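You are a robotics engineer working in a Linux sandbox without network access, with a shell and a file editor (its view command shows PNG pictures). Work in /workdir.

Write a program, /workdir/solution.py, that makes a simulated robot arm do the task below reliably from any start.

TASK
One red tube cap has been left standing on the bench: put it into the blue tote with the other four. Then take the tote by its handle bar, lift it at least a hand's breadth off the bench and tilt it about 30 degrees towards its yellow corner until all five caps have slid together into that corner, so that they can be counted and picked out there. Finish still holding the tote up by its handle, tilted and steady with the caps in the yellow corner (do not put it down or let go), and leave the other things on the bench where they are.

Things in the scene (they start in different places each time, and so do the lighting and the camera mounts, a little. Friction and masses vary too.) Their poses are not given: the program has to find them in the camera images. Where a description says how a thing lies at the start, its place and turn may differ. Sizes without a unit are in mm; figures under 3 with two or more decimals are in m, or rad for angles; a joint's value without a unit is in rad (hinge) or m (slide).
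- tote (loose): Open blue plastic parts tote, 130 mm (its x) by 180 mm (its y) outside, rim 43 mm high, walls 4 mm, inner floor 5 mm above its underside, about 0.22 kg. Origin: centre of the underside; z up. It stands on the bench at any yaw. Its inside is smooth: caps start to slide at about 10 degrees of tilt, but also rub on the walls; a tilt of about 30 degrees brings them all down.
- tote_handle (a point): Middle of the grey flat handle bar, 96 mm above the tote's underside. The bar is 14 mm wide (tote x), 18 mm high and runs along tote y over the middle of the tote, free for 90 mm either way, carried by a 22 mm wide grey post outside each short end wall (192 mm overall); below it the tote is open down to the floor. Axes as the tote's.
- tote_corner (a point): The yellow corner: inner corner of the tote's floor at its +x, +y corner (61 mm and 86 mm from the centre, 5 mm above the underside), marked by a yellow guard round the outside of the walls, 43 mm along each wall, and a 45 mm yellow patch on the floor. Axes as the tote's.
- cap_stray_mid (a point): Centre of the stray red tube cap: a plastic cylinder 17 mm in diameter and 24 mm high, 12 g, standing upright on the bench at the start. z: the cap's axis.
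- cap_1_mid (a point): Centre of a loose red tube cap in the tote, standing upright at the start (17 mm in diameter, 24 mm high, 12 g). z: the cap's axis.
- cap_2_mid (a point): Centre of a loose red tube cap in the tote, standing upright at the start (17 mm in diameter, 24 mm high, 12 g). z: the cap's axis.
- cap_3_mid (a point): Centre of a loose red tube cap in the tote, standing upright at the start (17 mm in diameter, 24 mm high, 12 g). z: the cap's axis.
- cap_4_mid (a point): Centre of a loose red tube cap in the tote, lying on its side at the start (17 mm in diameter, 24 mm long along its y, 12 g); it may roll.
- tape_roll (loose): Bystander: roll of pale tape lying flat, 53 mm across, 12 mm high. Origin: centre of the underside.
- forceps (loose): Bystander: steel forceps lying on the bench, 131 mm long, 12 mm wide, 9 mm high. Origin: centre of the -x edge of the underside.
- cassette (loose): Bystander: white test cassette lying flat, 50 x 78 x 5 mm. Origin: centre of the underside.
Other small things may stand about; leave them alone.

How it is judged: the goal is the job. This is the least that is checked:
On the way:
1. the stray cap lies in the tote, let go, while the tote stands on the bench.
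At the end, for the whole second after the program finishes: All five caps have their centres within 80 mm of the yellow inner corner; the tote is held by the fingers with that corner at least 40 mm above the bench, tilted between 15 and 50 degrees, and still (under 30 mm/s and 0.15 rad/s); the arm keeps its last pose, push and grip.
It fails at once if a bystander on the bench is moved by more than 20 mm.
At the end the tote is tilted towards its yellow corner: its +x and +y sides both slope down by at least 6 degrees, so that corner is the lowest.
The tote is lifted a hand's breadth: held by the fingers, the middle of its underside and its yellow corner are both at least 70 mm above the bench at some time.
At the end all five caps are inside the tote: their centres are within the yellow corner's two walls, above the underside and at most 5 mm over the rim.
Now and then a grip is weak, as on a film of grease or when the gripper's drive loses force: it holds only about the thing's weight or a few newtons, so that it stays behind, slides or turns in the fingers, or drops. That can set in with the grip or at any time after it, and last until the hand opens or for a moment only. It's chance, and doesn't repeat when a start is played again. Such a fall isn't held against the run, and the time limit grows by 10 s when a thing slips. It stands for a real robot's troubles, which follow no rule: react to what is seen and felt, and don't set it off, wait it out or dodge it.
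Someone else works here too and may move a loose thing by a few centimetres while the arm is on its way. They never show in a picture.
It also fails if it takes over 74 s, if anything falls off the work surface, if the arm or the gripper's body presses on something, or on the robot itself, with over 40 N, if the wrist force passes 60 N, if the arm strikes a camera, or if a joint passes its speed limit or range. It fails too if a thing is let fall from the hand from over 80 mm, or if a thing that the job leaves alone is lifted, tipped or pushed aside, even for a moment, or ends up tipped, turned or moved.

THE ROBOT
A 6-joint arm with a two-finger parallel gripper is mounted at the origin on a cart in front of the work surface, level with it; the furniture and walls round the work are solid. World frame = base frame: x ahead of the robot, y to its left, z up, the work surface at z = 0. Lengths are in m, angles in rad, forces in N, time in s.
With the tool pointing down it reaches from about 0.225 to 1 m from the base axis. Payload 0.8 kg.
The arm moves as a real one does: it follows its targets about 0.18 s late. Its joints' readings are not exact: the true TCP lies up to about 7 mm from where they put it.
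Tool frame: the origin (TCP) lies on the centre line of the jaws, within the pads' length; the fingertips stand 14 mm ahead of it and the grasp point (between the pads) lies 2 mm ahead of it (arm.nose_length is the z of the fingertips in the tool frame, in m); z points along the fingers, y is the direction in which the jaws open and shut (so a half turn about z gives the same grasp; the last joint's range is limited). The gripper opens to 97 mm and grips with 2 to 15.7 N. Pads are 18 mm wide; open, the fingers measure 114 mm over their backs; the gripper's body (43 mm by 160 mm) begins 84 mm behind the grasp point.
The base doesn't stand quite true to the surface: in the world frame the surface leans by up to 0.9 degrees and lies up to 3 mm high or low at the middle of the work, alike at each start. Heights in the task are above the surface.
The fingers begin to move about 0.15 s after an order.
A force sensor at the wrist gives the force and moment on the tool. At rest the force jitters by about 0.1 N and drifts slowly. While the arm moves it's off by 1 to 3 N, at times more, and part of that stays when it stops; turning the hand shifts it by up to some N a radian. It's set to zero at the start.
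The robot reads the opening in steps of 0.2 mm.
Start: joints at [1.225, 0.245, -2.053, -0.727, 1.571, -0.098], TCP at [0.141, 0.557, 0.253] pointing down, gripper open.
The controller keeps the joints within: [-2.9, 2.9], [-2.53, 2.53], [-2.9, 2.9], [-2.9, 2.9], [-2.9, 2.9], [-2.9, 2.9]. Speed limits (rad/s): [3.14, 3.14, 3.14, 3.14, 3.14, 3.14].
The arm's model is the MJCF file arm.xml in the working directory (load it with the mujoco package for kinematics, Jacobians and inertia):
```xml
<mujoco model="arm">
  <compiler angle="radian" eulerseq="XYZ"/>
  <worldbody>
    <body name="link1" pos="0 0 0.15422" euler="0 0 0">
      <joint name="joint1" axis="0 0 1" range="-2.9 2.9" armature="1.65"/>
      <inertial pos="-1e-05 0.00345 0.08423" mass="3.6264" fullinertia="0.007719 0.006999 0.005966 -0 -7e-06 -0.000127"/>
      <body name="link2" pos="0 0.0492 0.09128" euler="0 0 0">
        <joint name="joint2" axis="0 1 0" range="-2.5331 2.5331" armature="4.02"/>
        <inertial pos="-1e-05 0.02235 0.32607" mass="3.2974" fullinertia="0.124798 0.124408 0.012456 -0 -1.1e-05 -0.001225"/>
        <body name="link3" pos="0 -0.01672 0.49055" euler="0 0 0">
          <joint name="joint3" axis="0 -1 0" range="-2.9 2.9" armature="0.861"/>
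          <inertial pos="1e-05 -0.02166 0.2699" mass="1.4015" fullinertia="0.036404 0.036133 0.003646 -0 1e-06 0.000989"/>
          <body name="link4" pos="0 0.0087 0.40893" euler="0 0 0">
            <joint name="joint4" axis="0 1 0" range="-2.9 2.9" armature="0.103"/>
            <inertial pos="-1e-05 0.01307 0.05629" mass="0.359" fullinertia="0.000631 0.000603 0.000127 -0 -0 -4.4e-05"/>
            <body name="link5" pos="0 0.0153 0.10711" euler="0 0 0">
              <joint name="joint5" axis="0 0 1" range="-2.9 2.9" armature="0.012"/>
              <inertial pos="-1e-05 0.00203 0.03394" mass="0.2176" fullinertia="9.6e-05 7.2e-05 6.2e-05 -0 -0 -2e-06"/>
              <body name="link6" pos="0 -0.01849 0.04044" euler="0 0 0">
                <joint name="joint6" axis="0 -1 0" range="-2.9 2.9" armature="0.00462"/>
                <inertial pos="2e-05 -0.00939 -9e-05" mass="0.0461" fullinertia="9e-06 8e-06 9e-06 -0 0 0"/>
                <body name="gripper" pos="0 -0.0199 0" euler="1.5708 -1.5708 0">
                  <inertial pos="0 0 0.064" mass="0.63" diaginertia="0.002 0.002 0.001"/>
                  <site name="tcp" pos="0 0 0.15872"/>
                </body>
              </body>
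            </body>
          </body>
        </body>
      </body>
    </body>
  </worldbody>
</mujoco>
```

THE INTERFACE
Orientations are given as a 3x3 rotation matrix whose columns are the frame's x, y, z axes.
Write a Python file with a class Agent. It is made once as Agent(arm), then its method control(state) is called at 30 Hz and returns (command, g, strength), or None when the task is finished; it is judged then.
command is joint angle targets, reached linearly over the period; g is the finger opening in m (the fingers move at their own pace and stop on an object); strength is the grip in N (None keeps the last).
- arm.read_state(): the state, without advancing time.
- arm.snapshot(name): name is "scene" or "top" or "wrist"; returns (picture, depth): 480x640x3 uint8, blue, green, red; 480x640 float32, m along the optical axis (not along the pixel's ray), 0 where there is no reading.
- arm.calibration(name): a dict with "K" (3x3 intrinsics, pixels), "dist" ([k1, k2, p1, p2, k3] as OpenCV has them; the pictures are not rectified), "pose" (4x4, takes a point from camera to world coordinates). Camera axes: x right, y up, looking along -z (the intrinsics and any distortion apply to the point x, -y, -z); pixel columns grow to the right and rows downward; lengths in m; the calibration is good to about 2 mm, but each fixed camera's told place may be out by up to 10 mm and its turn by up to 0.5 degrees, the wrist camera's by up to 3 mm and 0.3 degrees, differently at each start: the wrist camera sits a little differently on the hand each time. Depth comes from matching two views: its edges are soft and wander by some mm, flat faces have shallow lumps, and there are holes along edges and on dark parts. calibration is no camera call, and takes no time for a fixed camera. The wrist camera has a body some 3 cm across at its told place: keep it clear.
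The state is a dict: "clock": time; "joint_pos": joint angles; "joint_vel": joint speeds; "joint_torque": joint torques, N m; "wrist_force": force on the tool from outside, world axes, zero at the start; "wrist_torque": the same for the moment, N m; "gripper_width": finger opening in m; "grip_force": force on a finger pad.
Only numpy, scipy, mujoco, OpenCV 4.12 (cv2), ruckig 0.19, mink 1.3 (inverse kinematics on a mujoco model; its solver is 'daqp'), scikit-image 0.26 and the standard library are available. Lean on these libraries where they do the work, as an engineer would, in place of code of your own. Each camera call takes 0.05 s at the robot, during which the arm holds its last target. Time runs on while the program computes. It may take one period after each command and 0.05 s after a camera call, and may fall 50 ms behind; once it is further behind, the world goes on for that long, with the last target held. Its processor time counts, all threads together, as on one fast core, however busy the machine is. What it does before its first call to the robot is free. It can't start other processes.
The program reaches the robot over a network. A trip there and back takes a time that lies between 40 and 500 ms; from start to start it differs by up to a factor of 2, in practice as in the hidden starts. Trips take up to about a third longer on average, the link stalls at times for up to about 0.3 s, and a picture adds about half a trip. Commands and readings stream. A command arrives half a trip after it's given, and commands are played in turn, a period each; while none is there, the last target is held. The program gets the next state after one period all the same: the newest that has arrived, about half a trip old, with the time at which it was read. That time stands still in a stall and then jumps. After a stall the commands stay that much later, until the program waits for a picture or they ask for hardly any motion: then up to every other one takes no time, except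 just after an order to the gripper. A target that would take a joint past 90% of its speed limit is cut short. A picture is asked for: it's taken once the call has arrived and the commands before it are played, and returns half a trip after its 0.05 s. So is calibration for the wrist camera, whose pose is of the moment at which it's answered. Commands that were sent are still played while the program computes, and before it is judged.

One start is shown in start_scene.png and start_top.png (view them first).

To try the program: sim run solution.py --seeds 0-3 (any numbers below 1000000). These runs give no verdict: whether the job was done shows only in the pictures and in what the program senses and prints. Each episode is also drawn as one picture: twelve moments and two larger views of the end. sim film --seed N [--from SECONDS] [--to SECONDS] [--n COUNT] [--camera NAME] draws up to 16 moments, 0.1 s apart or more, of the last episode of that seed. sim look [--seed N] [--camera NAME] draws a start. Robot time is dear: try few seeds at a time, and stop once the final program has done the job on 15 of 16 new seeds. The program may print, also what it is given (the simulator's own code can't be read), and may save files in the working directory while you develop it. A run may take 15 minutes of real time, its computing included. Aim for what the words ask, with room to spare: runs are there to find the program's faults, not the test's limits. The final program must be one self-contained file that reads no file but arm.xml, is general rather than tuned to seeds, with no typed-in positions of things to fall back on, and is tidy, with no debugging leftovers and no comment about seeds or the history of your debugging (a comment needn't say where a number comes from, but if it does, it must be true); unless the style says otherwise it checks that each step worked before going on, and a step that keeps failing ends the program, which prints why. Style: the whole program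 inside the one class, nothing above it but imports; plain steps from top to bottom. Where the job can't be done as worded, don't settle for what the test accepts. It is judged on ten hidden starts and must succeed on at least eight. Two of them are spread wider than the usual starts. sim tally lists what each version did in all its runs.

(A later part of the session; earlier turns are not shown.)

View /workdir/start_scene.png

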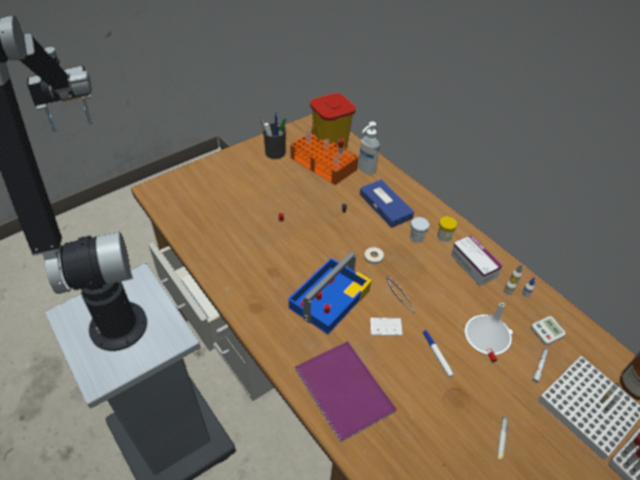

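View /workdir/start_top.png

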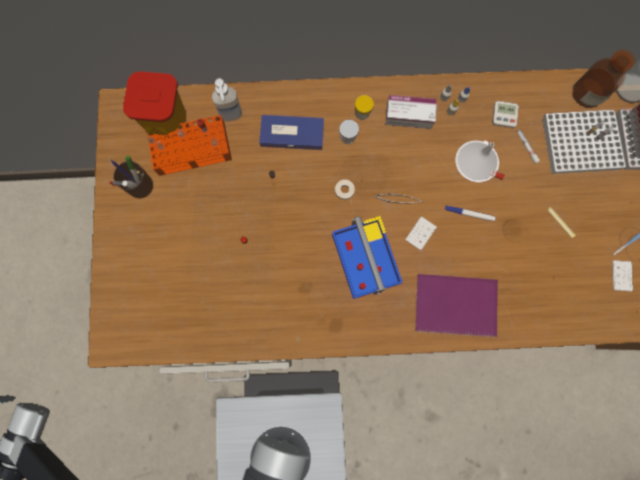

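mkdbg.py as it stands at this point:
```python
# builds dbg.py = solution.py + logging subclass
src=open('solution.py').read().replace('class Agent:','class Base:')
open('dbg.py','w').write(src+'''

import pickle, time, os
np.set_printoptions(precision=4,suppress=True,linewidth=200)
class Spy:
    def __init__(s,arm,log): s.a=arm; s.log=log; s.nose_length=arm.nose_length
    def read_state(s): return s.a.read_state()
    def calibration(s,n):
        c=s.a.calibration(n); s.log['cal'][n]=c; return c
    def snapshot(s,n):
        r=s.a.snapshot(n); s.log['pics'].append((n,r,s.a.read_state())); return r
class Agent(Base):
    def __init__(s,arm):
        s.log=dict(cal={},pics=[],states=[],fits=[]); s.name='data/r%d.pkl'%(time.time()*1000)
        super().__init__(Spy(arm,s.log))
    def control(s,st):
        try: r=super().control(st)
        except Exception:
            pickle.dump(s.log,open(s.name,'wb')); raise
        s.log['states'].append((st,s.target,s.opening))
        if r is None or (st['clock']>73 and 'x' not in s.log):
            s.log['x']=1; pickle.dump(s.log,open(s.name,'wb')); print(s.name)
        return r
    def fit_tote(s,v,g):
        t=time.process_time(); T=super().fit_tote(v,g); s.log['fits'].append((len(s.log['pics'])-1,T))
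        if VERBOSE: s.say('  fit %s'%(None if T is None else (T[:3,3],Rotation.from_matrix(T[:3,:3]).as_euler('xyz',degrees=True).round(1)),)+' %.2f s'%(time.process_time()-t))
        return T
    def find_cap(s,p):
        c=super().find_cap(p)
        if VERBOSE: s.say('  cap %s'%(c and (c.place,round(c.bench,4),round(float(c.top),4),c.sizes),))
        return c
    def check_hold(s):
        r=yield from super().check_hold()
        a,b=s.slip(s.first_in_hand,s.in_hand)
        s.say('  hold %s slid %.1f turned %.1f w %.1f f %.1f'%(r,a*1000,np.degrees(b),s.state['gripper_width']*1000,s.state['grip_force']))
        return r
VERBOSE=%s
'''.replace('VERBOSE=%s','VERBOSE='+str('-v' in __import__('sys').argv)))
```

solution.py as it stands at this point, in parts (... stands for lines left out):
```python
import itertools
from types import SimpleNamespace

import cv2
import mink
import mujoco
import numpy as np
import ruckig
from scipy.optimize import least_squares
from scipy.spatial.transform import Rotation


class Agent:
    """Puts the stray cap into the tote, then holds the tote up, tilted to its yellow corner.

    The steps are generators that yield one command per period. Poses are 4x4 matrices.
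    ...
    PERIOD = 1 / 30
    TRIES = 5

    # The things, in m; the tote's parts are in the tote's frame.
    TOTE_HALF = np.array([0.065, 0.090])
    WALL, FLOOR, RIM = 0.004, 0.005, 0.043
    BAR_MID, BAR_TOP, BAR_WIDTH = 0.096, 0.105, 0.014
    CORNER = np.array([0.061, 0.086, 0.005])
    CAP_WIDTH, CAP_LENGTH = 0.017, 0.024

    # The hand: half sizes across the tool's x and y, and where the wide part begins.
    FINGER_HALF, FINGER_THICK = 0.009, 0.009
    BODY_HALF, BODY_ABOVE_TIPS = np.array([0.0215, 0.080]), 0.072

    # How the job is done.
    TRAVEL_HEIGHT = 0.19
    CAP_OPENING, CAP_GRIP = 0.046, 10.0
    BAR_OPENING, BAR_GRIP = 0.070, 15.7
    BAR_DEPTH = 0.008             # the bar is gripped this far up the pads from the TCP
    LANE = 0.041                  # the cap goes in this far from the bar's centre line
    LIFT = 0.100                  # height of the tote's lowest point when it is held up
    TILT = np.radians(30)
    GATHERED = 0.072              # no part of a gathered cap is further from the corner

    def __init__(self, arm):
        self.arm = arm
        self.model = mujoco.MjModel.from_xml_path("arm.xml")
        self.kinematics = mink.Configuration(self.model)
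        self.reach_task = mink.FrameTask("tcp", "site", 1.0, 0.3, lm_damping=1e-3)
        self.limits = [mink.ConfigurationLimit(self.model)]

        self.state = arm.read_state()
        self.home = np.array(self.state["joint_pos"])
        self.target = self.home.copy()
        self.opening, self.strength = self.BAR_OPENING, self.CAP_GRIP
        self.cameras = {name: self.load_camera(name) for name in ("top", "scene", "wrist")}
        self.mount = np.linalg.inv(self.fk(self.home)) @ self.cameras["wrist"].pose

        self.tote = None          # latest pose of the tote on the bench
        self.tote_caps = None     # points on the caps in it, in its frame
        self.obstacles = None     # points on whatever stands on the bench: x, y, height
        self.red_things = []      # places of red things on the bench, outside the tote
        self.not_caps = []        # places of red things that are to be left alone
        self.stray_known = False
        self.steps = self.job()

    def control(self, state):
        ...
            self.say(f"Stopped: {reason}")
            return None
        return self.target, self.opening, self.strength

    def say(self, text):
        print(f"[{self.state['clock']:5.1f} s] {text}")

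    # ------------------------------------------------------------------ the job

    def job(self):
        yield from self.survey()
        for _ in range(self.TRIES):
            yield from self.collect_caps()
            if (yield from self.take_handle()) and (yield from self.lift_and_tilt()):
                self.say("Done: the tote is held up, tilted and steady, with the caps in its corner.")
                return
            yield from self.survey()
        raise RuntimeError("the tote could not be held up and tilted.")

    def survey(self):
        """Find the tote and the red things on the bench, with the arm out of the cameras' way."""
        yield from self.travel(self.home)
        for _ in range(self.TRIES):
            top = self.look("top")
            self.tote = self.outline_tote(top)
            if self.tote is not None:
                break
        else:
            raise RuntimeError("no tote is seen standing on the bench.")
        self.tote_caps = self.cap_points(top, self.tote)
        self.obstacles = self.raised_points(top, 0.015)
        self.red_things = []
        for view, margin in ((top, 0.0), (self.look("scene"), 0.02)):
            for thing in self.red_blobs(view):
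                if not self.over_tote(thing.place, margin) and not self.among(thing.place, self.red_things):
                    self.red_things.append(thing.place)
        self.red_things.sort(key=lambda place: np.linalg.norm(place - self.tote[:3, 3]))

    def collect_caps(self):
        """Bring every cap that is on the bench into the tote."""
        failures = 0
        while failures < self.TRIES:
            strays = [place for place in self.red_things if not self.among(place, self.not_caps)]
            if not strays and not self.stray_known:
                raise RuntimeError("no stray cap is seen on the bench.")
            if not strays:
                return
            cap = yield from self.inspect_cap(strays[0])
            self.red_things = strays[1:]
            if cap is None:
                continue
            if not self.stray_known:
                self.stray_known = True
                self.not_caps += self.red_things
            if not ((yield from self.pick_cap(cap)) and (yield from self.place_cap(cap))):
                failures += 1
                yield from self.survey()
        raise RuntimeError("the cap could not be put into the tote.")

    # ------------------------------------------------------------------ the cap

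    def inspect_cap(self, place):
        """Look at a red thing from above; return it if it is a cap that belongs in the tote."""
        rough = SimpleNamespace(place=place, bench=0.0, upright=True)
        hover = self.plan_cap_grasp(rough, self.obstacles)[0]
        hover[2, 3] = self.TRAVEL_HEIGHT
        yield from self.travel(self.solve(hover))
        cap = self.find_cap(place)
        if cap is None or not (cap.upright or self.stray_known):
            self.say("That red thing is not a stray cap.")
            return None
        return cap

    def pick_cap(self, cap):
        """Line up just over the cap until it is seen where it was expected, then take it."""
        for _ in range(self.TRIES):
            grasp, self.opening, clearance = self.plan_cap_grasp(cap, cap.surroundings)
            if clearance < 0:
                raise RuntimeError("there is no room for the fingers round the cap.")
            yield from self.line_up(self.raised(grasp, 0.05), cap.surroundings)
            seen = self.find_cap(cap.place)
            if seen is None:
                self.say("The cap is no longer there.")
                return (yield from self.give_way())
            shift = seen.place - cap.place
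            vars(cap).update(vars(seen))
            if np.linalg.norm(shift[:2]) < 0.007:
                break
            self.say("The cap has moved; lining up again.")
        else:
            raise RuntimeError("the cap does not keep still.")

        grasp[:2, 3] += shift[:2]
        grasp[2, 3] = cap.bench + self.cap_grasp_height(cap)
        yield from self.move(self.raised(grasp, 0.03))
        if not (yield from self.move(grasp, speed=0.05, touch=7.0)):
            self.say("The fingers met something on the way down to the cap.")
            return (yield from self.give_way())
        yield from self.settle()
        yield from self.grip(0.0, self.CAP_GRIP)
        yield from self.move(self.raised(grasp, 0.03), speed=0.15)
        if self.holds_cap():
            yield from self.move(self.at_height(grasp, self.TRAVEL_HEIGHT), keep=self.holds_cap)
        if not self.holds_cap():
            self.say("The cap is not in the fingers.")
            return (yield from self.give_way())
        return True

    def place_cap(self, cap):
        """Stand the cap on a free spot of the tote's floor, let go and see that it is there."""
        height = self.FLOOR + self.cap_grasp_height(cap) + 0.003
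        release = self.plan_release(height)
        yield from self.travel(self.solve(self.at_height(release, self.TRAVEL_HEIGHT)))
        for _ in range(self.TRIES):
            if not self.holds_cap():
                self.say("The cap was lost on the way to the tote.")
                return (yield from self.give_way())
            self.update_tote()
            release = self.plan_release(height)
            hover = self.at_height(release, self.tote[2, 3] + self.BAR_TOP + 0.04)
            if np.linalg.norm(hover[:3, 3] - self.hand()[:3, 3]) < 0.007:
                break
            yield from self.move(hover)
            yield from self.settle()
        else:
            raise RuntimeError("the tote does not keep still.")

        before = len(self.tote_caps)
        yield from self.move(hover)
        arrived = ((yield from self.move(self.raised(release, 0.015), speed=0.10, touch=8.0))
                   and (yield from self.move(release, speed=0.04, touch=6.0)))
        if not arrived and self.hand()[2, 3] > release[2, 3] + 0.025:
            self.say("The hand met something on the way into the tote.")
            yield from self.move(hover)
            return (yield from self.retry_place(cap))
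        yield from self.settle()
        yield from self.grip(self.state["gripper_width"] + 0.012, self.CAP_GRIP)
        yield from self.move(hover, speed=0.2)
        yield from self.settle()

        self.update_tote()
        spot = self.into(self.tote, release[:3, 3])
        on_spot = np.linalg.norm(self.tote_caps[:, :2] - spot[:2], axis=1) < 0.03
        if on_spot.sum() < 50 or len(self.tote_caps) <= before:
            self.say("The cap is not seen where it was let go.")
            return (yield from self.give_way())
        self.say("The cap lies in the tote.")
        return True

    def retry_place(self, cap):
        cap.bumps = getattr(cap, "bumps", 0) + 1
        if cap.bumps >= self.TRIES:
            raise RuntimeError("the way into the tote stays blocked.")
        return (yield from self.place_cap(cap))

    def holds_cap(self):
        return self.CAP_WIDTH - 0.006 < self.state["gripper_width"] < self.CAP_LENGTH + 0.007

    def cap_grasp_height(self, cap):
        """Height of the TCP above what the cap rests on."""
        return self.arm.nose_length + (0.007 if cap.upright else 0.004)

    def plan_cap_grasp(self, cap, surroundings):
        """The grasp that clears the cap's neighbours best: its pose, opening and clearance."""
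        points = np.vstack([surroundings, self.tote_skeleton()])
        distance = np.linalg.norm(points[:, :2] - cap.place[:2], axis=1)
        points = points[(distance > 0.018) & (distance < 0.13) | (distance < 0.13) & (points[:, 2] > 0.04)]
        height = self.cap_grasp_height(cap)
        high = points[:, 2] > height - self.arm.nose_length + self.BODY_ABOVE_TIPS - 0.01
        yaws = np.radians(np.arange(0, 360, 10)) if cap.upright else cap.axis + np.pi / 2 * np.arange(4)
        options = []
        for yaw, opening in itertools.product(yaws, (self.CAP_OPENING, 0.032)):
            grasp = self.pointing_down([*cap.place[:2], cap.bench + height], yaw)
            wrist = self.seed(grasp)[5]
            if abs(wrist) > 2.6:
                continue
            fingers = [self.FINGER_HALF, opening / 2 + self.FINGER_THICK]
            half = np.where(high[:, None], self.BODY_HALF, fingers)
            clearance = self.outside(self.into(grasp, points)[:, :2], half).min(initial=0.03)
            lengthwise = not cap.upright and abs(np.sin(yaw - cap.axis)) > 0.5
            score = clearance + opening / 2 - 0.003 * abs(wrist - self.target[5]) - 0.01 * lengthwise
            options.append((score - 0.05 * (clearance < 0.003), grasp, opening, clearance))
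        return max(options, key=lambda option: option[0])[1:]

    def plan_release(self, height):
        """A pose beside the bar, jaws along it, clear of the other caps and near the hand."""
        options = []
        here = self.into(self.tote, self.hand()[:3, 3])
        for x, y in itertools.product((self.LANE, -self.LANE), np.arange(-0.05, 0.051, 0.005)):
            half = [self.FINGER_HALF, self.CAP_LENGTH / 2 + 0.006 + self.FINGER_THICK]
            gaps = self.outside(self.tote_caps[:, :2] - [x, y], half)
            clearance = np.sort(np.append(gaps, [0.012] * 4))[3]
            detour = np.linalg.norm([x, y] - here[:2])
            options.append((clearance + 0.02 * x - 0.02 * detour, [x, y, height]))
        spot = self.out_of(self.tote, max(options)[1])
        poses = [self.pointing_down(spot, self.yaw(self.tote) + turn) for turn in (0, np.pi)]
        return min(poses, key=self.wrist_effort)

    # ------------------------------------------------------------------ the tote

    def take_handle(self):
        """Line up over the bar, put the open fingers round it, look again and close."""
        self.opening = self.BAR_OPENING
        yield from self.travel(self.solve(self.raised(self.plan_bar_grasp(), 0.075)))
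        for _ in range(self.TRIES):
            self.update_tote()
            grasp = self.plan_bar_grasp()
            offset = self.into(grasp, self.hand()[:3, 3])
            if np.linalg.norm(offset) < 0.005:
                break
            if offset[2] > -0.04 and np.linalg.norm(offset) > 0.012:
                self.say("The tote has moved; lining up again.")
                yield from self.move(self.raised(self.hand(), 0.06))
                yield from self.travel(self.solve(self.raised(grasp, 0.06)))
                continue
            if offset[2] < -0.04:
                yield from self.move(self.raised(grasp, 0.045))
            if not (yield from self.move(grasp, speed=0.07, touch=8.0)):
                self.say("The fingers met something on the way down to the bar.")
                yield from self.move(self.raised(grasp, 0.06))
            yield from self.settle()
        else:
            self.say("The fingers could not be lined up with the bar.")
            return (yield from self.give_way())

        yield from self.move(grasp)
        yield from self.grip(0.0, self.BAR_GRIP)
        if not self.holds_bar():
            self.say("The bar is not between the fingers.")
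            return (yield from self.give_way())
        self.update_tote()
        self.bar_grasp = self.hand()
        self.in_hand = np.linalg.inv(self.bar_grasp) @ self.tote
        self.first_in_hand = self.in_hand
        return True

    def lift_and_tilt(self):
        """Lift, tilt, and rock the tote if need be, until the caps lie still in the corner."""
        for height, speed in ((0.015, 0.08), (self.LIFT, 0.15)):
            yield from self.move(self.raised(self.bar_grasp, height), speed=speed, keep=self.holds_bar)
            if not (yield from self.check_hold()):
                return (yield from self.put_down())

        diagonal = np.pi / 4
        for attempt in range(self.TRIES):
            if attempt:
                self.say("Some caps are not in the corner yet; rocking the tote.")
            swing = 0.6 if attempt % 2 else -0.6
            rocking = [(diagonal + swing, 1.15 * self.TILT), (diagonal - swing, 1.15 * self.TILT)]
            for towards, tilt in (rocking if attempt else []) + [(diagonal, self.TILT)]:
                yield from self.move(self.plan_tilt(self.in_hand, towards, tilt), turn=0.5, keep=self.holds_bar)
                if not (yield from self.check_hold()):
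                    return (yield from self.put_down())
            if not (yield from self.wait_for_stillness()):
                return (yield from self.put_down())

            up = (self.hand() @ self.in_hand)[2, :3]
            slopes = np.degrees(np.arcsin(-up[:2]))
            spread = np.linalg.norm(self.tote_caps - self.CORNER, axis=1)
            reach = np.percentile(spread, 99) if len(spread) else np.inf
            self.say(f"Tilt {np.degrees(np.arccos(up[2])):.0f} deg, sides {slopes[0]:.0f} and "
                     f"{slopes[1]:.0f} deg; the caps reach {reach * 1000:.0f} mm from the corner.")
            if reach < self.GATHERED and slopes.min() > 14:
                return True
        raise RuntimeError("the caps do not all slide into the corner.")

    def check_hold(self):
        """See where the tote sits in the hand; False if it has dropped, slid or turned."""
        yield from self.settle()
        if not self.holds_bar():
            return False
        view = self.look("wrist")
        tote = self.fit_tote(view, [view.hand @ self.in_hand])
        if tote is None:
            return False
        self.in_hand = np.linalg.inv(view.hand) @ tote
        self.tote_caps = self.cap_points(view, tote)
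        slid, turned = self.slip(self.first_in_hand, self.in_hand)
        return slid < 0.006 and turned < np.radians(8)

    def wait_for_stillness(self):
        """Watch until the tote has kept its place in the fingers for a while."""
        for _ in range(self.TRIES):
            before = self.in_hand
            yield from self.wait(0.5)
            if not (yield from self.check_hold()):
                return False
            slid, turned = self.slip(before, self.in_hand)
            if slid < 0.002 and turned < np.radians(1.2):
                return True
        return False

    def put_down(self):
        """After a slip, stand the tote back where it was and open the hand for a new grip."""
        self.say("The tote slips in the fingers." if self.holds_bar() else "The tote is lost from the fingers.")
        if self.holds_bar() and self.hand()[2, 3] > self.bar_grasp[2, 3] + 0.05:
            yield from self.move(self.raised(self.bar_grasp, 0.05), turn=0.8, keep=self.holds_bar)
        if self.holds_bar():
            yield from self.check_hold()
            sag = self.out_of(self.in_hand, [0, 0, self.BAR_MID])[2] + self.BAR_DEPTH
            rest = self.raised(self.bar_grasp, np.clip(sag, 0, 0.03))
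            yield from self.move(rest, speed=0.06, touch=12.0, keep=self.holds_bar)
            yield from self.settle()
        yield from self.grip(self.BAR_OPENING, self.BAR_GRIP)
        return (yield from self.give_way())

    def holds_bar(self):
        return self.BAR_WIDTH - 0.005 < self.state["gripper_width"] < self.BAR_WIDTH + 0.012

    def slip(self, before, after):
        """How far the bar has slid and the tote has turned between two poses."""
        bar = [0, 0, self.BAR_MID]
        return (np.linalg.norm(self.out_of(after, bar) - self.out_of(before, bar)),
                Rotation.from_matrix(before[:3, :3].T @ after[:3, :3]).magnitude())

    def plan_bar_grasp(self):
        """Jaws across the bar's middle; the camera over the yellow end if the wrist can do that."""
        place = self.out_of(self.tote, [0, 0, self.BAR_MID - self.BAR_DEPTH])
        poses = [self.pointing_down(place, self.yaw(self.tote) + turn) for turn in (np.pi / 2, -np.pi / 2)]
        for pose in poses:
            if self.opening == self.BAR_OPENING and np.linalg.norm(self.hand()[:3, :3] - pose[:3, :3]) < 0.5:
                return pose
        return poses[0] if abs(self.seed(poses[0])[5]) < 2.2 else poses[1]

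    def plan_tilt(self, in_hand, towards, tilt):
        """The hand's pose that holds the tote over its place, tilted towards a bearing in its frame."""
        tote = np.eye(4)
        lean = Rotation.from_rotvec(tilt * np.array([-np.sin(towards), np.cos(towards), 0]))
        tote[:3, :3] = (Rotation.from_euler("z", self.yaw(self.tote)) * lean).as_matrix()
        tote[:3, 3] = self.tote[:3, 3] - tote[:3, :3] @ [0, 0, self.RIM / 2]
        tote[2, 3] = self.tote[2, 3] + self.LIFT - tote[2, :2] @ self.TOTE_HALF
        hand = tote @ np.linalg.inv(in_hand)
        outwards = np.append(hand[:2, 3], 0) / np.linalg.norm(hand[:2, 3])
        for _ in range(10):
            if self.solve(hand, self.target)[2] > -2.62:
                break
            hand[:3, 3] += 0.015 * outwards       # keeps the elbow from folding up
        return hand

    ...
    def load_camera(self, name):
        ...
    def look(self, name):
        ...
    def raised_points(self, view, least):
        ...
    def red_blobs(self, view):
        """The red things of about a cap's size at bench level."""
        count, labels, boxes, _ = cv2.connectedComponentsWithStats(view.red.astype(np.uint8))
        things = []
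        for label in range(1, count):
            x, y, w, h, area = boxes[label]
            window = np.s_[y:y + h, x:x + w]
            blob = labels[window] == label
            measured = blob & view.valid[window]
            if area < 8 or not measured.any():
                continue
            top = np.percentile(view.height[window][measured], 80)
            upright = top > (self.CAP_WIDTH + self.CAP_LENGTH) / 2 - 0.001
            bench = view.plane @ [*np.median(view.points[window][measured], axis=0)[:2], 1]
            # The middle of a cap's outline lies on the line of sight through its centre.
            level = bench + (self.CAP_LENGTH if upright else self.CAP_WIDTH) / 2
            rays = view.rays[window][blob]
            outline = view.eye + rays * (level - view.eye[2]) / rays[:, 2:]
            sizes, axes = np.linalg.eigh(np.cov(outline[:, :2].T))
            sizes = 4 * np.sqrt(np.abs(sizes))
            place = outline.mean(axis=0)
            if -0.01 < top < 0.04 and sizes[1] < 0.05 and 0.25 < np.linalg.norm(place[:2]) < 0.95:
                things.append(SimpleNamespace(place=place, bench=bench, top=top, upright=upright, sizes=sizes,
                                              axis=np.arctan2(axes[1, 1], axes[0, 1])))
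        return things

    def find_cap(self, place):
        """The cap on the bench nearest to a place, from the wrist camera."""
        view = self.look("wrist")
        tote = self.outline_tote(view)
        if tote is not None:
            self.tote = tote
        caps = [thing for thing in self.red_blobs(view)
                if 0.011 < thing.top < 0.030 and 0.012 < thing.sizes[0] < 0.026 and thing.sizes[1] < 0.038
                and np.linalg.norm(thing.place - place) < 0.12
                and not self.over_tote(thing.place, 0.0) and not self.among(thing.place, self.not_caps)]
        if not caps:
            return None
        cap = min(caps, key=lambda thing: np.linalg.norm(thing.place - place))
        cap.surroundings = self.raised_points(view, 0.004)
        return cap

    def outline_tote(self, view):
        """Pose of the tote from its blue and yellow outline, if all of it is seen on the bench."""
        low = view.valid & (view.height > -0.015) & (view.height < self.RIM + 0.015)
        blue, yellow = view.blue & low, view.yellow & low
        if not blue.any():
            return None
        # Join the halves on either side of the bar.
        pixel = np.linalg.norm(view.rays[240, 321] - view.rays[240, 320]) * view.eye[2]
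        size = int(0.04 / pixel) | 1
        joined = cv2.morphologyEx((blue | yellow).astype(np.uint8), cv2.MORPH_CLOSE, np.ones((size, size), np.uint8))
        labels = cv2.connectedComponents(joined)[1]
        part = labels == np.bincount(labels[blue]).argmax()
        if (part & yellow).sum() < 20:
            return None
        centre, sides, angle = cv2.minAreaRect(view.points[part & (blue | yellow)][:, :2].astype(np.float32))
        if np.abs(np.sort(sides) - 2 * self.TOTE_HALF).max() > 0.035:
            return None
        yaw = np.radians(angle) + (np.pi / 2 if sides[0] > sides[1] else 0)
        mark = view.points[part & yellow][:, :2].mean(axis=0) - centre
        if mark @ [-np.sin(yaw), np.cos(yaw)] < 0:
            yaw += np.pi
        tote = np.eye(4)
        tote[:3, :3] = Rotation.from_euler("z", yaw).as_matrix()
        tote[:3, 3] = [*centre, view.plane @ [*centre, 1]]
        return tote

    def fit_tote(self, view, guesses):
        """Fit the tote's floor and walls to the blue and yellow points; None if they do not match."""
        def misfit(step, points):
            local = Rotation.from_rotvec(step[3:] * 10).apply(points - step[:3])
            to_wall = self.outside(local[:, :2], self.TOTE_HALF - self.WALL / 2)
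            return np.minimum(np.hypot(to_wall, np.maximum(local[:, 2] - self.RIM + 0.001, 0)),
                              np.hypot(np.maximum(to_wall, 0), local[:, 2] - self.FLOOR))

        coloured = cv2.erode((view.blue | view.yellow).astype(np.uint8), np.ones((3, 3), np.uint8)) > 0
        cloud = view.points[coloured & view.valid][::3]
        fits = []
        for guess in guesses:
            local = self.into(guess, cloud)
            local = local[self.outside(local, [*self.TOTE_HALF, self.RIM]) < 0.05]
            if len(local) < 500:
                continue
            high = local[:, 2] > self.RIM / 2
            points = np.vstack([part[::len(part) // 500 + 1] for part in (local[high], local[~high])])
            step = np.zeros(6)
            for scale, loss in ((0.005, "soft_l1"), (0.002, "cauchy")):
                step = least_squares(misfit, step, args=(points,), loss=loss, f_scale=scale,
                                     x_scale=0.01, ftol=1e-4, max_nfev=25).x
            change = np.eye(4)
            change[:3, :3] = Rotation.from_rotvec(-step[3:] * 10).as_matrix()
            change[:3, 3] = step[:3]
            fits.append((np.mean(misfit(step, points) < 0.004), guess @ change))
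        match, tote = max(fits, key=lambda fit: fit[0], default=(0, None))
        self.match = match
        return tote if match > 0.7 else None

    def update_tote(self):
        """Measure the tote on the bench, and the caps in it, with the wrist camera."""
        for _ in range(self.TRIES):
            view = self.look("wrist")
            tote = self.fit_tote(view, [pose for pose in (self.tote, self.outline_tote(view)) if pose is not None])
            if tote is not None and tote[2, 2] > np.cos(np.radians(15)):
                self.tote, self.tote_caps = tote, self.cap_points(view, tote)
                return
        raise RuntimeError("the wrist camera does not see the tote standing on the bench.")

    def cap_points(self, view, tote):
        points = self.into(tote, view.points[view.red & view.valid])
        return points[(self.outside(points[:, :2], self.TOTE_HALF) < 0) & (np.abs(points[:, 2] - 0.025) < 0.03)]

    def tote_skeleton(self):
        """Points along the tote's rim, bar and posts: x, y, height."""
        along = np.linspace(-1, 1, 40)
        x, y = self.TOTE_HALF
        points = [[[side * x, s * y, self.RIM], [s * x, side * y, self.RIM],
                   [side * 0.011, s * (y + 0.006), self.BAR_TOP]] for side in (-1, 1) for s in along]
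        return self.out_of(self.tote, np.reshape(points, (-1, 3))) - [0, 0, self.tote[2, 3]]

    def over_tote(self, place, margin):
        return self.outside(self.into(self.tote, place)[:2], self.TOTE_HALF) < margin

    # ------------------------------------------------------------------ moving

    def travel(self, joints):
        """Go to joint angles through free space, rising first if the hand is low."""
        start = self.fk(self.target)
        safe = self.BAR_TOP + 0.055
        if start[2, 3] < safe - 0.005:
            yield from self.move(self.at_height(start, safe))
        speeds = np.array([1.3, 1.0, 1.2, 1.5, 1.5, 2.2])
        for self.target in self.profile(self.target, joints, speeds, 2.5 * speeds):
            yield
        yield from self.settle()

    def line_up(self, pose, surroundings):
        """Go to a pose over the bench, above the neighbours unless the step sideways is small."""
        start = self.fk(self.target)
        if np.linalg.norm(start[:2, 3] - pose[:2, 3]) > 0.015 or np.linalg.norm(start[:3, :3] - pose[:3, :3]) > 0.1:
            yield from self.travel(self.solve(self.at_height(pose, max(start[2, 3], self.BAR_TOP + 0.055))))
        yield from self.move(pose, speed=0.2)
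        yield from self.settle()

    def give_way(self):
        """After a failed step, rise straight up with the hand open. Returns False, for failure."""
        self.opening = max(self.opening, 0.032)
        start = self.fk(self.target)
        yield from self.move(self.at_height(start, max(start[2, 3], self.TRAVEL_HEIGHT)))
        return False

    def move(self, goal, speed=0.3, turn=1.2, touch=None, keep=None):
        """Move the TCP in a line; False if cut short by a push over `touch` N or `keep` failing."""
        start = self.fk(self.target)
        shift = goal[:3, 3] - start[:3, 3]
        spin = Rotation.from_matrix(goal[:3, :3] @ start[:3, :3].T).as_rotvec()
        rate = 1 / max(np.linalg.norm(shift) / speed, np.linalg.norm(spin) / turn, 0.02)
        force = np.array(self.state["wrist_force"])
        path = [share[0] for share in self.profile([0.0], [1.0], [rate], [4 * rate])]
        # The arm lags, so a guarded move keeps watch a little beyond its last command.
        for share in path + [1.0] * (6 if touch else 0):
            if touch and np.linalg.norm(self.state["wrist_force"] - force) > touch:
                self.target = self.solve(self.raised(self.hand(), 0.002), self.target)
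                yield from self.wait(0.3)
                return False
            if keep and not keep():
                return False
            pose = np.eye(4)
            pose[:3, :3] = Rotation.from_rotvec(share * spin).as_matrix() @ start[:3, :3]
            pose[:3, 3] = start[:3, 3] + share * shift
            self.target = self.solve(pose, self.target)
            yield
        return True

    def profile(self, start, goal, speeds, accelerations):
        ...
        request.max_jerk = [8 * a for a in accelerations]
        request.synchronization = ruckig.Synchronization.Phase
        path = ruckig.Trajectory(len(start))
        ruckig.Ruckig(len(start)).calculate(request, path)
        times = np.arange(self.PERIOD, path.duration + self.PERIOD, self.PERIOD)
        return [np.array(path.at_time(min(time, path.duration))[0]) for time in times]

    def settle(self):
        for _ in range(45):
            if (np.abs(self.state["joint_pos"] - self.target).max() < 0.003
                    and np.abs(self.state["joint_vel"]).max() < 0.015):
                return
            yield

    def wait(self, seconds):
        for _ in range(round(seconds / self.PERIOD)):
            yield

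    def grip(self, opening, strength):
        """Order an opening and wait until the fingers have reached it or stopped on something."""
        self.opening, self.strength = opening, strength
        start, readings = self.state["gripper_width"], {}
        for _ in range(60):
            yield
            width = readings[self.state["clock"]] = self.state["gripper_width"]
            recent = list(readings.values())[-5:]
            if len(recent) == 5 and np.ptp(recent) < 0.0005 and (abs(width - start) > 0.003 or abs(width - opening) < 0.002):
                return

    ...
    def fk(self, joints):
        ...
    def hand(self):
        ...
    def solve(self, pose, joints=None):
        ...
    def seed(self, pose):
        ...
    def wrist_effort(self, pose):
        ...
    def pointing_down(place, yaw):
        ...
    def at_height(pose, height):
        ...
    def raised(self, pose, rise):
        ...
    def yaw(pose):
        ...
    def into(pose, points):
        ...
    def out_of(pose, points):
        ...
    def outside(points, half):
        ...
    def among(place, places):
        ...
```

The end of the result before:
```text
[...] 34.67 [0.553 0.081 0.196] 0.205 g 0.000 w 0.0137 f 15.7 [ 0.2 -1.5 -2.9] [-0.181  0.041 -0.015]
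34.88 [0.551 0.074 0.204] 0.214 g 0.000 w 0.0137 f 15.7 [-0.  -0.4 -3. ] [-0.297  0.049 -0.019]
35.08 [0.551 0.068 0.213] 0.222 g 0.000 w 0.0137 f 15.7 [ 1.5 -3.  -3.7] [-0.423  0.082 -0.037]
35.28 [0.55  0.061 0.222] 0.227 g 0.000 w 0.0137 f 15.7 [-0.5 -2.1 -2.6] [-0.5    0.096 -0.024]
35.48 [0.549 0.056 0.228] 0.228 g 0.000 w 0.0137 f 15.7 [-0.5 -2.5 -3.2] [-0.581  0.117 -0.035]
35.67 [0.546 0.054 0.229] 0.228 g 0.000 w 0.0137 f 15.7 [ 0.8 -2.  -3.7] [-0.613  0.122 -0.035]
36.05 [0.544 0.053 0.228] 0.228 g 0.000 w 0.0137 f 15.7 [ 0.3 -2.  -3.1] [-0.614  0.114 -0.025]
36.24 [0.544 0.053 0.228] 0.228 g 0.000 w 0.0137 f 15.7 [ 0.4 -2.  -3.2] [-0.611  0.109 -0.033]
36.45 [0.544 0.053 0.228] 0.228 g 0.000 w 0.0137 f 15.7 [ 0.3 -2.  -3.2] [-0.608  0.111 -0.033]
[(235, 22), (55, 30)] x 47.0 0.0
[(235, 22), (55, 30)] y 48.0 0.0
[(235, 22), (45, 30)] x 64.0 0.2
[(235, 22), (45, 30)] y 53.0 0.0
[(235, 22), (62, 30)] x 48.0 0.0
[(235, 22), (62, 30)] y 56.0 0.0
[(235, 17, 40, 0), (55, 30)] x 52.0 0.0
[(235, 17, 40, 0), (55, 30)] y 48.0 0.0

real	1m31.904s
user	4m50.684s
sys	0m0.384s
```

```bash
cd /workdir; cat > edit.py <<'E'
s=open('solution.py').read()
a=s.index('    # ------------------------------------------------------------------ the job')
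b=s.index('    def holds_cap(self):')
s=s[:a]+'''    # ------------------------------------------------------------------ the job

    def job(self):
        yield from self.survey()
        for _ in range(self.TRIES):
            yield from self.collect_caps()
            if (yield from self.take_handle()) and (yield from self.lift_and_tilt()):
                self.say("Done: the tote is held up, tilted and steady, with the caps in its corner.")
                return
            if not (yield from self.put_down()):
                yield from self.survey()
        raise RuntimeError("the tote could not be held up and tilted.")

    def survey(self):
        """Find the tote and the red things on the bench, with the arm out of the cameras' way."""
        yield from self.travel(self.home)
        for _ in range(self.TRIES):
            top = self.look("top")
            self.tote = self.outline_tote(top)
            if self.tote is not None:
                break
        else:
            raise RuntimeError("no tote is seen standing on the bench.")
        self.tote_caps = self.cap_points(top, self.tote)
        self.obstacles = self.raised_points(top, 0.015)
        self.strays = []
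        for view, margin in ((top, 0.0), (self.look("scene"), 0.02)):
            for thing in self.red_blobs(view):
                if not self.over_tote(thing.place, margin) and not self.among(thing.place, self.strays + self.others):
                    self.strays.append(thing.place)
        self.strays.sort(key=lambda place: np.linalg.norm(place - self.tote[:3, 3]))

    def collect_caps(self):
        """Bring caps from the bench into the tote until all five are counted there."""
        for _ in range(2 * self.TRIES):
            if not self.strays:
                count = yield from self.count_caps()
                self.say(f"{count} caps are seen in the tote.")
                if count >= self.CAPS:
                    return
                if not self.strays:
                    yield from self.survey()
                continue
            cap = yield from self.inspect_cap(self.strays.pop(0))
            if cap is None:
                continue
            if not self.stray_found:
                # There is one stray cap at the start, so any other red thing is to be left alone.
                self.stray_found, self.others, self.strays = True, self.strays, []
            if not (yield from self.pick_cap(cap)):
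                self.strays.insert(0, cap.place)
            elif not (yield from self.place_cap(cap)):
                yield from self.survey()
        raise RuntimeError("not all five caps could be brought into the tote.")

    # ------------------------------------------------------------------ the cap

    def inspect_cap(self, place):
        """Look at a red thing from above; return it if it is a cap that belongs in the tote."""
        rough = SimpleNamespace(place=place, bench=0.0, upright=True, surroundings=self.obstacles)
        hover = self.plan_cap_grasp(rough)[0]
        self.opening = self.CAP_OPENING
        yield from self.travel(self.solve(self.at_height(hover, self.LOOK_HEIGHT)))
        cap = self.find_cap(place)
        if cap is None or not (cap.upright or self.stray_found):
            self.say("No stray cap is seen here.")
            return None
        return cap

    def pick_cap(self, cap):
        """Line up just over the cap until it is seen where it was expected, then take it."""
        for _ in range(self.TRIES):
            grasp, self.opening, clearance = self.plan_cap_grasp(cap)
            if clearance < -0.002:
                raise RuntimeError("there is no room for the fingers round the cap.")
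            yield from self.line_up(self.raised(grasp, 0.045))
            seen = self.find_cap(cap.place)
            if seen is None:
                return (yield from self.give_way("The cap is no longer there."))
            shift = (seen.place - cap.place)[:2]
            vars(cap).update(vars(seen))
            if np.linalg.norm(shift) < 0.007:
                break
            self.say("The cap has moved; lining up again.")
        else:
            raise RuntimeError("the cap does not keep still.")

        grasp[:2, 3] += shift
        grasp[2, 3] = cap.bench + self.cap_grasp_height(cap)
        yield from self.move(self.raised(grasp, 0.03))
        if not (yield from self.move(grasp, speed=0.05, touch=7.0)):
            return (yield from self.give_way("The fingers met something on the way down to the cap."))
        yield from self.settle()
        yield from self.grip(0.0, self.CAP_GRIP)
        yield from self.move(self.raised(grasp, 0.03), speed=0.15, keep=self.holds_cap)
        yield from self.move(self.at_height(grasp, self.CLEAR_HEIGHT), keep=self.holds_cap)
        if not self.holds_cap():
            return (yield from self.give_way("The cap is not in the fingers."))
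        return True

    def place_cap(self, cap):
        """Line up over a free spot of the tote's floor, lower the cap onto it and let go."""
        height = self.FLOOR + self.cap_grasp_height(cap) + 0.002
        release = self.plan_release(height)
        for _ in range(self.TRIES):
            yield from self.travel(self.solve(self.at_height(release, self.CLEAR_HEIGHT)))
            if not self.holds_cap():
                return (yield from self.give_way("The cap was lost on the way to the tote."))
            self.update_tote()
            release = self.plan_release(height)
            if np.linalg.norm(release[:2, 3] - self.hand()[:2, 3]) > 0.02:
                continue
            yield from self.move(self.at_height(release, self.CLEAR_HEIGHT - 0.015))
            if (yield from self.move(self.raised(release, 0.012), speed=0.09, touch=8.0)):
                yield from self.move(release, speed=0.04, touch=6.0)
            if self.fk(self.target)[2, 3] < release[2, 3] + 0.025:
                break
            self.say("The hand met something on the way into the tote.")
        else:
            raise RuntimeError("the cap could not be lowered into the tote.")

        yield from self.settle()
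        yield from self.grip(max(self.state["gripper_width"], self.CAP_WIDTH) + 0.012, self.CAP_GRIP)
        yield from self.move(self.at_height(release, self.CLEAR_HEIGHT), speed=0.25)
        return True

    def count_caps(self):
        """Count the caps in the tote from above, and from both sides if the bar may hide one."""
        self.opening = self.BAR_OPENING
        count = 0
        for side in (0.0, 0.06, -0.06):
            hover = self.at_height(self.plan_bar_grasp(self.bar_turn()), self.CLEAR_HEIGHT)
            hover[:3, 3] += side * hover[:3, 1]
            yield from self.travel(self.solve(hover))
            view = self.update_tote()
            count = max(count, len(self.cap_centres(view)))
            if count >= self.CAPS:
                break
            self.strays = [cap.place for cap in self.caps_on_bench(view)]
            if self.strays:
                break
        return count

'''+s[b:]

s=s.replace('''def plan_cap_grasp(self, cap, surroundings):''','def plan_cap_grasp(self, cap):').replace('np.vstack([surroundings, self.tote_skeleton()])','np.vstack([cap.surroundings, self.tote_skeleton()])')
s=s.replace('points = points[(distance > 0.018) & (distance < 0.13) | (distance < 0.13) & (points[:, 2] > 0.04)]','points = points[(distance < 0.13) & ((distance > 0.018) | (points[:, 2] > self.CAP_LENGTH + 0.012))]')
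s=s.replace('options.append((clearance + 0.02 * x - 0.02 * detour, [x, y, height]))','options.append((clearance + 0.02 * x - 0.03 * detour, [x, y, height]))')

a=s.index('    def take_handle(self):')
b=s.index('    def plan_tilt(self')
s=s[:a]+'''    def take_handle(self):
        """Put the open fingers round the bar, see that it is between them, and close."""
        turn = self.bar_turn()
        grasp = self.plan_bar_grasp(turn)
        for _ in range(self.TRIES):
            yield from self.line_up(self.raised(grasp, 0.045))
            self.update_tote()
            grasp = self.plan_bar_grasp(turn)
            if np.linalg.norm(grasp[:2, 3] - self.hand()[:2, 3]) > 0.01:
                self.say("The tote has moved; lining up again.")
                continue
            if not (yield from self.move(grasp, speed=0.07, touch=8.0)):
                self.say("The fingers met something on the way down to the bar.")
                continue
            yield from self.settle()
            self.update_tote()
            grasp = self.plan_bar_grasp(turn)
            if np.linalg.norm(grasp[:3, 3] - self.hand()[:3, 3]) < 0.008:
                break
            self.say("The tote has moved; lining up again.")
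        else:
            raise RuntimeError("the fingers could not be lined up with the bar.")

        yield from self.move(grasp)
        yield from self.grip(0.0, self.BAR_GRIP)
        self.update_tote()
        self.bar_grasp = self.hand()
        self.in_hand = self.first_in_hand = np.linalg.inv(self.bar_grasp) @ self.tote
        return self.holds_firmly()

    def lift_and_tilt(self):
        """Lift the tote and tilt it until the caps lie still in the corner; False on a slip."""
        for height, speed in ((0.015, 0.08), (self.LIFT, 0.15)):
            if not (yield from self.carry(self.raised(self.bar_grasp, height), speed)):
                return False

        bearing = np.arctan2(self.CORNER[1], self.CORNER[0])
        for _ in range(self.TRIES):
            if not ((yield from self.carry(self.plan_tilt(bearing, self.TILT)))
                    and (yield from self.wait_for_stillness())):
                return False
            up = (self.hand() @ self.in_hand)[2, :3]
            slopes = np.degrees(np.arcsin(-up[:2]))
            spread = np.linalg.norm((self.tote_caps - self.CORNER)[:, :2], axis=1)
            reach = np.percentile(spread, 99.5) if len(spread) else np.inf
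            self.say(f"Tilt {np.degrees(np.arccos(up[2])):.0f} deg, sides {slopes[0]:.0f} and "
                     f"{slopes[1]:.0f} deg; the caps reach {reach * 1000:.0f} mm from the corner.")
            if slopes.min() < 12:
                continue
            if reach < self.GATHERED:
                return True
            self.say("The caps have not gathered; tipping them back to slide them down afresh.")
            if not (yield from self.carry(self.plan_tilt(bearing + np.pi, 0.7 * self.TILT))):
                return False
        raise RuntimeError("the caps do not all slide into the corner.")

    def carry(self, pose, speed=0.15):
        """Move the held tote; False as soon as the grip is felt or seen to fail."""
        return ((yield from self.move(pose, speed=speed, turn=0.5, keep=self.holds_firmly))
                and (yield from self.settle(keep=self.holds_firmly))
                and self.sits_in_hand())

    def wait_for_stillness(self):
        """Watch until the tote has kept its place in the fingers for a while."""
        for _ in range(self.TRIES):
            before = self.in_hand
            if not ((yield from self.wait(0.6, keep=self.holds_firmly)) and self.sits_in_hand()):
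                return False
            slid, turned = self.slip(before, self.in_hand)
            if slid < 0.002 and turned < np.radians(1.5):
                return True
        return False

    def put_down(self):
        """Stand the tote back where it was and open the hand; False if it was dropped instead."""
        self.say("The grip on the tote has failed; setting it down for a new grip.")
        above = self.raised(self.bar_grasp, 0.035)
        if self.fk(self.target)[2, 3] > above[2, 3]:
            yield from self.move(above, speed=0.2, turn=0.9, touch=12.0, keep=self.holds_bar)
        sag = self.out_of(self.in_hand, [0, 0, self.BAR_MID])[2] + self.BAR_DEPTH
        rest = self.raised(self.bar_grasp, np.clip(sag, 0.0, 0.03))
        yield from self.move(rest, speed=0.06, touch=10.0, keep=self.holds_bar)
        yield from self.settle()
        held = self.holds_bar()
        yield from self.grip(self.BAR_OPENING, self.BAR_GRIP)
        if not held:
            return (yield from self.give_way("The tote has left the fingers."))
        return True

    def holds_bar(self):
        return self.BAR_WIDTH - 0.005 < self.state["gripper_width"] < self.BAR_WIDTH + 0.015

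    def holds_firmly(self):
        return self.holds_bar() and self.state["grip_force"] > 0.6 * self.BAR_GRIP

    def sits_in_hand(self):
        """See where the tote is in the hand; False if it has slid or turned since it was gripped."""
        view = self.look("wrist")
        tote = self.fit_tote(view, [view.hand @ self.in_hand])
        if tote is None:
            return False
        self.in_hand = np.linalg.inv(view.hand) @ tote
        self.tote_caps = self.cap_points(view, tote)
        slid, turned = self.slip(self.first_in_hand, self.in_hand)
        return slid < 0.006 and turned < np.radians(8) and self.holds_firmly()

    def slip(self, before, after):
        """How far the bar has slid and the tote has turned between two poses."""
        bar = [0, 0, self.BAR_MID]
        return (np.linalg.norm(self.out_of(after, bar) - self.out_of(before, bar)),
                Rotation.from_matrix(before[:3, :3].T @ after[:3, :3]).magnitude())

    def bar_turn(self):
        """The hand's yaw on the bar: the camera over the yellow end if the wrist can do that."""
        return np.pi / 2 if abs(self.seed(self.plan_bar_grasp(np.pi / 2))[5]) < 2.3 else -np.pi / 2

    def plan_bar_grasp(self, turn):
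        place = self.out_of(self.tote, [0, 0, self.BAR_MID - self.BAR_DEPTH])
        return self.pointing_down(place, self.yaw(self.tote) + turn)

'''+s[b:]
s=s.replace('def plan_tilt(self, in_hand, towards, tilt):','def plan_tilt(self, bearing, tilt):').replace('[-np.sin(towards), np.cos(towards), 0]','[-np.sin(bearing), np.cos(bearing), 0]')
s=s.replace('self.LIFT - tote[2, :2] @ self.TOTE_HALF','self.LIFT + np.abs(tote[2, :2]) @ self.TOTE_HALF').replace('hand = tote @ np.linalg.inv(in_hand)','hand = tote @ np.linalg.inv(self.in_hand)')

a=s.index('    def find_cap(self, place):')
b=s.index('    def outline_tote(self')
s=s[:a]+'''    def caps_on_bench(self, view):
        """The red things outside the tote that have a cap's size in a wrist picture."""
        return [thing for thing in self.red_blobs(view)
                if 0.011 < thing.top < 0.030 and 0.012 < thing.sizes[0] < 0.026 and thing.sizes[1] < 0.038
                and not self.over_tote(thing.place, 0.0) and not self.among(thing.place, self.others)]

    def find_cap(self, place):
        """The cap on the bench nearest to a place, from the wrist camera."""
        view = self.look("wrist")
        self.measure_tote(view)
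        caps = [cap for cap in self.caps_on_bench(view) if np.linalg.norm(cap.place - place) < 0.15]
        if not caps:
            return None
        cap = min(caps, key=lambda thing: np.linalg.norm(thing.place - place))
        cap.surroundings = self.raised_points(view, 0.004)
        return cap

'''+s[b:]
a=s.index('    def update_tote(self):')
b=s.index('    def tote_skeleton(self')
s=s[:a]+'''    def measure_tote(self, view):
        """Update the tote's pose and the caps in it, if the picture shows it standing on the bench."""
        tote = self.fit_tote(view, [pose for pose in (self.tote, self.outline_tote(view)) if pose is not None])
        if tote is None or tote[2, 2] < np.cos(np.radians(15)):
            return False
        self.tote, self.tote_caps = tote, self.cap_points(view, tote)
        return True

    def update_tote(self):
        for _ in range(self.TRIES):
            view = self.look("wrist")
            if self.measure_tote(view):
                return view
        raise RuntimeError("the wrist camera does not see the tote standing on the bench.")

    def cap_points(self, view, tote):
        points = self.into(tote, view.points[view.red & view.valid])
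        return points[(self.outside(points[:, :2], self.TOTE_HALF) < 0) & (np.abs(points[:, 2] - 0.025) < 0.03)]

    def cap_centres(self, view):
        """Split the red points in the tote into caps, densest first; touching caps stay apart."""
        points = self.tote_caps[self.tote_caps[:, 2] > self.FLOOR + 0.009]
        pixel = self.pixel_size(view)
        centres = []
        while len(points):
            tree = KDTree(points[:, :2])
            crowd = tree.query_ball_point(points[:, :2], self.CAP_WIDTH / 2, return_length=True)
            if crowd.max() * pixel ** 2 < 0.2 * self.CAP_WIDTH ** 2:
                break
            centres.append(points[crowd.argmax(), :2])
            members = points[tree.query_ball_point(centres[-1], self.CAP_WIDTH / 2)]
            upright = np.percentile(members[:, 2], 80) > self.FLOOR + self.UPRIGHT
            points = points[np.linalg.norm(points[:, :2] - centres[-1], axis=1) > (0.0125 if upright else 0.016)]
        return centres

    @staticmethod
    def pixel_size(view):
        """Width of a pixel on the bench."""
        return np.linalg.norm(view.rays[240, 321] - view.rays[240, 320]) * view.eye[2]

'''+s[b:]
s=s.replace('''        pixel = np.linalg.norm(view.rays[240, 321] - view.rays[240, 320]) * view.eye[2]
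        size = int(0.04 / pixel) | 1''','''        size = int(0.04 / self.pixel_size(view)) | 1''')
s=s.replace("        self.match = match\n","")
s=s.replace("upright = top > (self.CAP_WIDTH + self.CAP_LENGTH) / 2 - 0.001","upright = top > self.UPRIGHT")
s=s.replace("from scipy.spatial.transform","from scipy.spatial import KDTree\nfrom scipy.spatial.transform")
s=s.replace("""    CAP_WIDTH, CAP_LENGTH = 0.017, 0.024
""","""    CAPS, CAP_WIDTH, CAP_LENGTH = 5, 0.017, 0.024
    UPRIGHT = 0.0195              # a cap that looks higher than this is standing
""")
s=s.replace("""    TRAVEL_HEIGHT = 0.19
""","""    LOOK_HEIGHT = 0.19            # TCP height for a first close look
    CLEAR_HEIGHT = 0.16           # TCP height at which a held cap clears the bar
""")
s=s.replace("GATHERED = 0.072 ","GATHERED = 0.077 ")
s=s.replace("""        self.red_things = []      # places of red things on the bench, outside the tote
        self.not_caps = []        # places of red things that are to be left alone
        self.stray_known = False
""","""        self.strays = []          # places of red things on the bench that may be caps
        self.others = []          # places of red things that are to be left alone
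        self.stray_found = False
        self.bar_grasp = None     # the hand's pose when it closed on the bar
        self.first_in_hand = None  # the tote's pose in the hand at that moment
        self.in_hand = None       # and as last seen
""")
a=s.index('    def travel(self, joints):')
b=s.index('    def move(self, goal')
s=s[:a]+'''    def travel(self, joints):
        """Go to joint angles through free space, rising first if the hand is low."""
        start = self.fk(self.target)
        if start[2, 3] < self.CLEAR_HEIGHT - 0.005:
            yield from self.move(self.at_height(start, self.CLEAR_HEIGHT))
        speeds = np.array([1.3, 1.0, 1.2, 1.5, 1.5, 2.2])
        for self.target in self.profile(self.target, joints, speeds, 2.5 * speeds):
            yield
        yield from self.settle()

    def line_up(self, pose):
        """Go to a pose over the bench, by way of free space unless the step sideways is small."""
        start = self.fk(self.target)
        if np.linalg.norm(start[:2, 3] - pose[:2, 3]) > 0.015 or np.linalg.norm(start[:3, :3] - pose[:3, :3]) > 0.1:
            yield from self.travel(self.solve(self.at_height(pose, max(start[2, 3], self.CLEAR_HEIGHT))))
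        yield from self.move(pose, speed=0.2)
        yield from self.settle()

    def give_way(self, why):
        """After a failed step, rise straight up with the hand open. Returns False, for failure."""
        self.say(why)
        self.opening = max(self.opening, 0.032)
        start = self.fk(self.target)
        yield from self.move(self.at_height(start, max(start[2, 3], self.CLEAR_HEIGHT)))
        return False

'''+s[b:]
a=s.index('    def settle(self):')
b=s.index('    def grip(self')
s=s[:a]+'''    def settle(self, keep=None):
        """Wait for the arm to reach its target; False if `keep` fails first."""
        for _ in range(45):
            if keep and not keep():
                return False
            if (np.abs(self.state["joint_pos"] - self.target).max() < 0.003
                    and np.abs(self.state["joint_vel"]).max() < 0.015):
                break
            yield
        return True

    def wait(self, seconds, keep=None):
        for _ in range(round(seconds / self.PERIOD)):
            if keep and not keep():
                return False
            yield
        return True

'''+s[b:]
open('solution.py','w').write(s)
m=open('mkdbg.py').read()
m=m.replace("def check_hold(s):\n        r=yield from super().check_hold()","def sits_in_hand(s):\n        r=super().sits_in_hand()").replace("        s.say('  hold","        if VERBOSE or not r: s.say('  hold")
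m=m.replace("        s.log['states'].append","""        weak=s.opening==0 and 0.008<st['gripper_width']<0.02 and st['grip_force']<0.7*s.strength
        s.nweak=getattr(s,'nweak',0)+1 if weak else 0
        if s.nweak==4: s.say('  (weak grip %.1f N)'%st['grip_force'])
        s.log['states'].append""")
open('mkdbg.py','w').write(m)
E
python edit.py; cat > off.py <<'E'
# replays saved pictures through the perception code
import pickle,sys,numpy as np,solution
class A:
    nose_length=.014
    def __init__(s,L): s.L=L; s.i=0
    def read_state(s): return s.L['pics'][s.i][2]
    def calibration(s,n): return s.L['cal'][n]
    def snapshot(s,n): return s.L['pics'][s.i][1]
def load(f):
    L=pickle.load(open(f,'rb')); a=A(L); return L,a,solution.Agent(a)
if __name__=='__main__':
  for f in sys.argv[1:]:
    L,a,g=load(f); out=[]
    for i,T in L['fits']:
        if T is None: continue
        a.i=i; v=g.look('wrist'); g.tote_caps=g.cap_points(v,T); out.append('%.0fs:%d'%(g.state['clock'],len(g.cap_centres(v))))
    print(f,*out)
E
python off.py $(ls data/r*|tail -1); python mkdbg.py; sim run dbg.py --seeds 1-4
```

```text
data/r1799217175652.pkl 19s:4 20s:4 25s:5 28s:5 30s:5 31s:5 33s:5 34s:5 36s:5 37s:5
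seed 1: ran (40.31 s, 0.05 s of it while the program computed)
  peaks (forces smoothed over 0.04 s; joint_speed as a share of its limit): {'wrist_N': 9.29, 'joint_speed': 0.68}
  printed:
    [ 17.1 s] 5 caps are seen in the tote.
    [ 25.4 s]   hold False slid 2.6 turned 9.9 w 13.9 f 15.7
    [ 25.4 s] The grip on the tote has failed; setting it down for a new grip.
    [ 30.1 s] 5 caps are seen in the tote.
    [ 39.0 s] Tilt 30 deg, sides 17 and 24 deg; the caps reach 67 mm from the corner.
    [ 39.0 s] Done: the tote is held up, tilted and steady, with the caps in its corner.
    data/r1799218532298.pkl
seed 2: ran (25.85 s, 0.05 s of it while the program computed)
  peaks (forces smoothed over 0.04 s; joint_speed as a share of its limit): {'wrist_N': 4.29, 'joint_speed': 0.69}; upsets: ['cap_stray was moved 19 mm at 1.9 s']
  printed:
    [ 15.7 s] 5 caps are seen in the tote.
    [ 24.5 s] Tilt 29 deg, sides 16 and 24 deg; the caps reach 51 mm from the corner.
    [ 24.5 s] Done: the tote is held up, tilted and steady, with the caps in its corner.
    data/r1799218532151.pkl
seed 3: ran (26.68 s, 0.05 s of it while the program computed)
  peaks (forces smoothed over 0.04 s; joint_speed as a share of its limit): {'wrist_N': 3.88, 'joint_speed': 0.69}; upsets: ['cap_stray was moved 25 mm at 1.4 s']
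  printed:
    [ 16.3 s] 5 caps are seen in the tote.
    [ 25.4 s] Tilt 30 deg, sides 17 and 24 deg; the caps reach 44 mm from the corner.
    [ 25.4 s] Done: the tote is held up, tilted and steady, with the caps in its corner.
    data/r1799218532410.pkl
seed 4: ran (26.72 s, 0.06 s of it while the program computed)
  peaks (forces smoothed over 0.04 s; joint_speed as a share of its limit): {'wrist_N': 5.56, 'joint_speed': 0.68}
  printed:
    [ 16.2 s] 5 caps are seen in the tote.
    [ 25.3 s] Tilt 30 deg, sides 17 and 24 deg; the caps reach 44 mm from the corner.
    [ 25.3 s] Done: the tote is held up, tilted and steady, with the caps in its corner.
    data/r1799218531997.pkl
seed 1 drawn, picture: /workdir/pics/film_7_1.png
seed 2 drawn, picture: /workdir/pics/film_7_2.png
seed 3 drawn, picture: /workdir/pics/film_7_3.png
seed 4 drawn, picture: /workdir/pics/film_7_4.png
4 run
```

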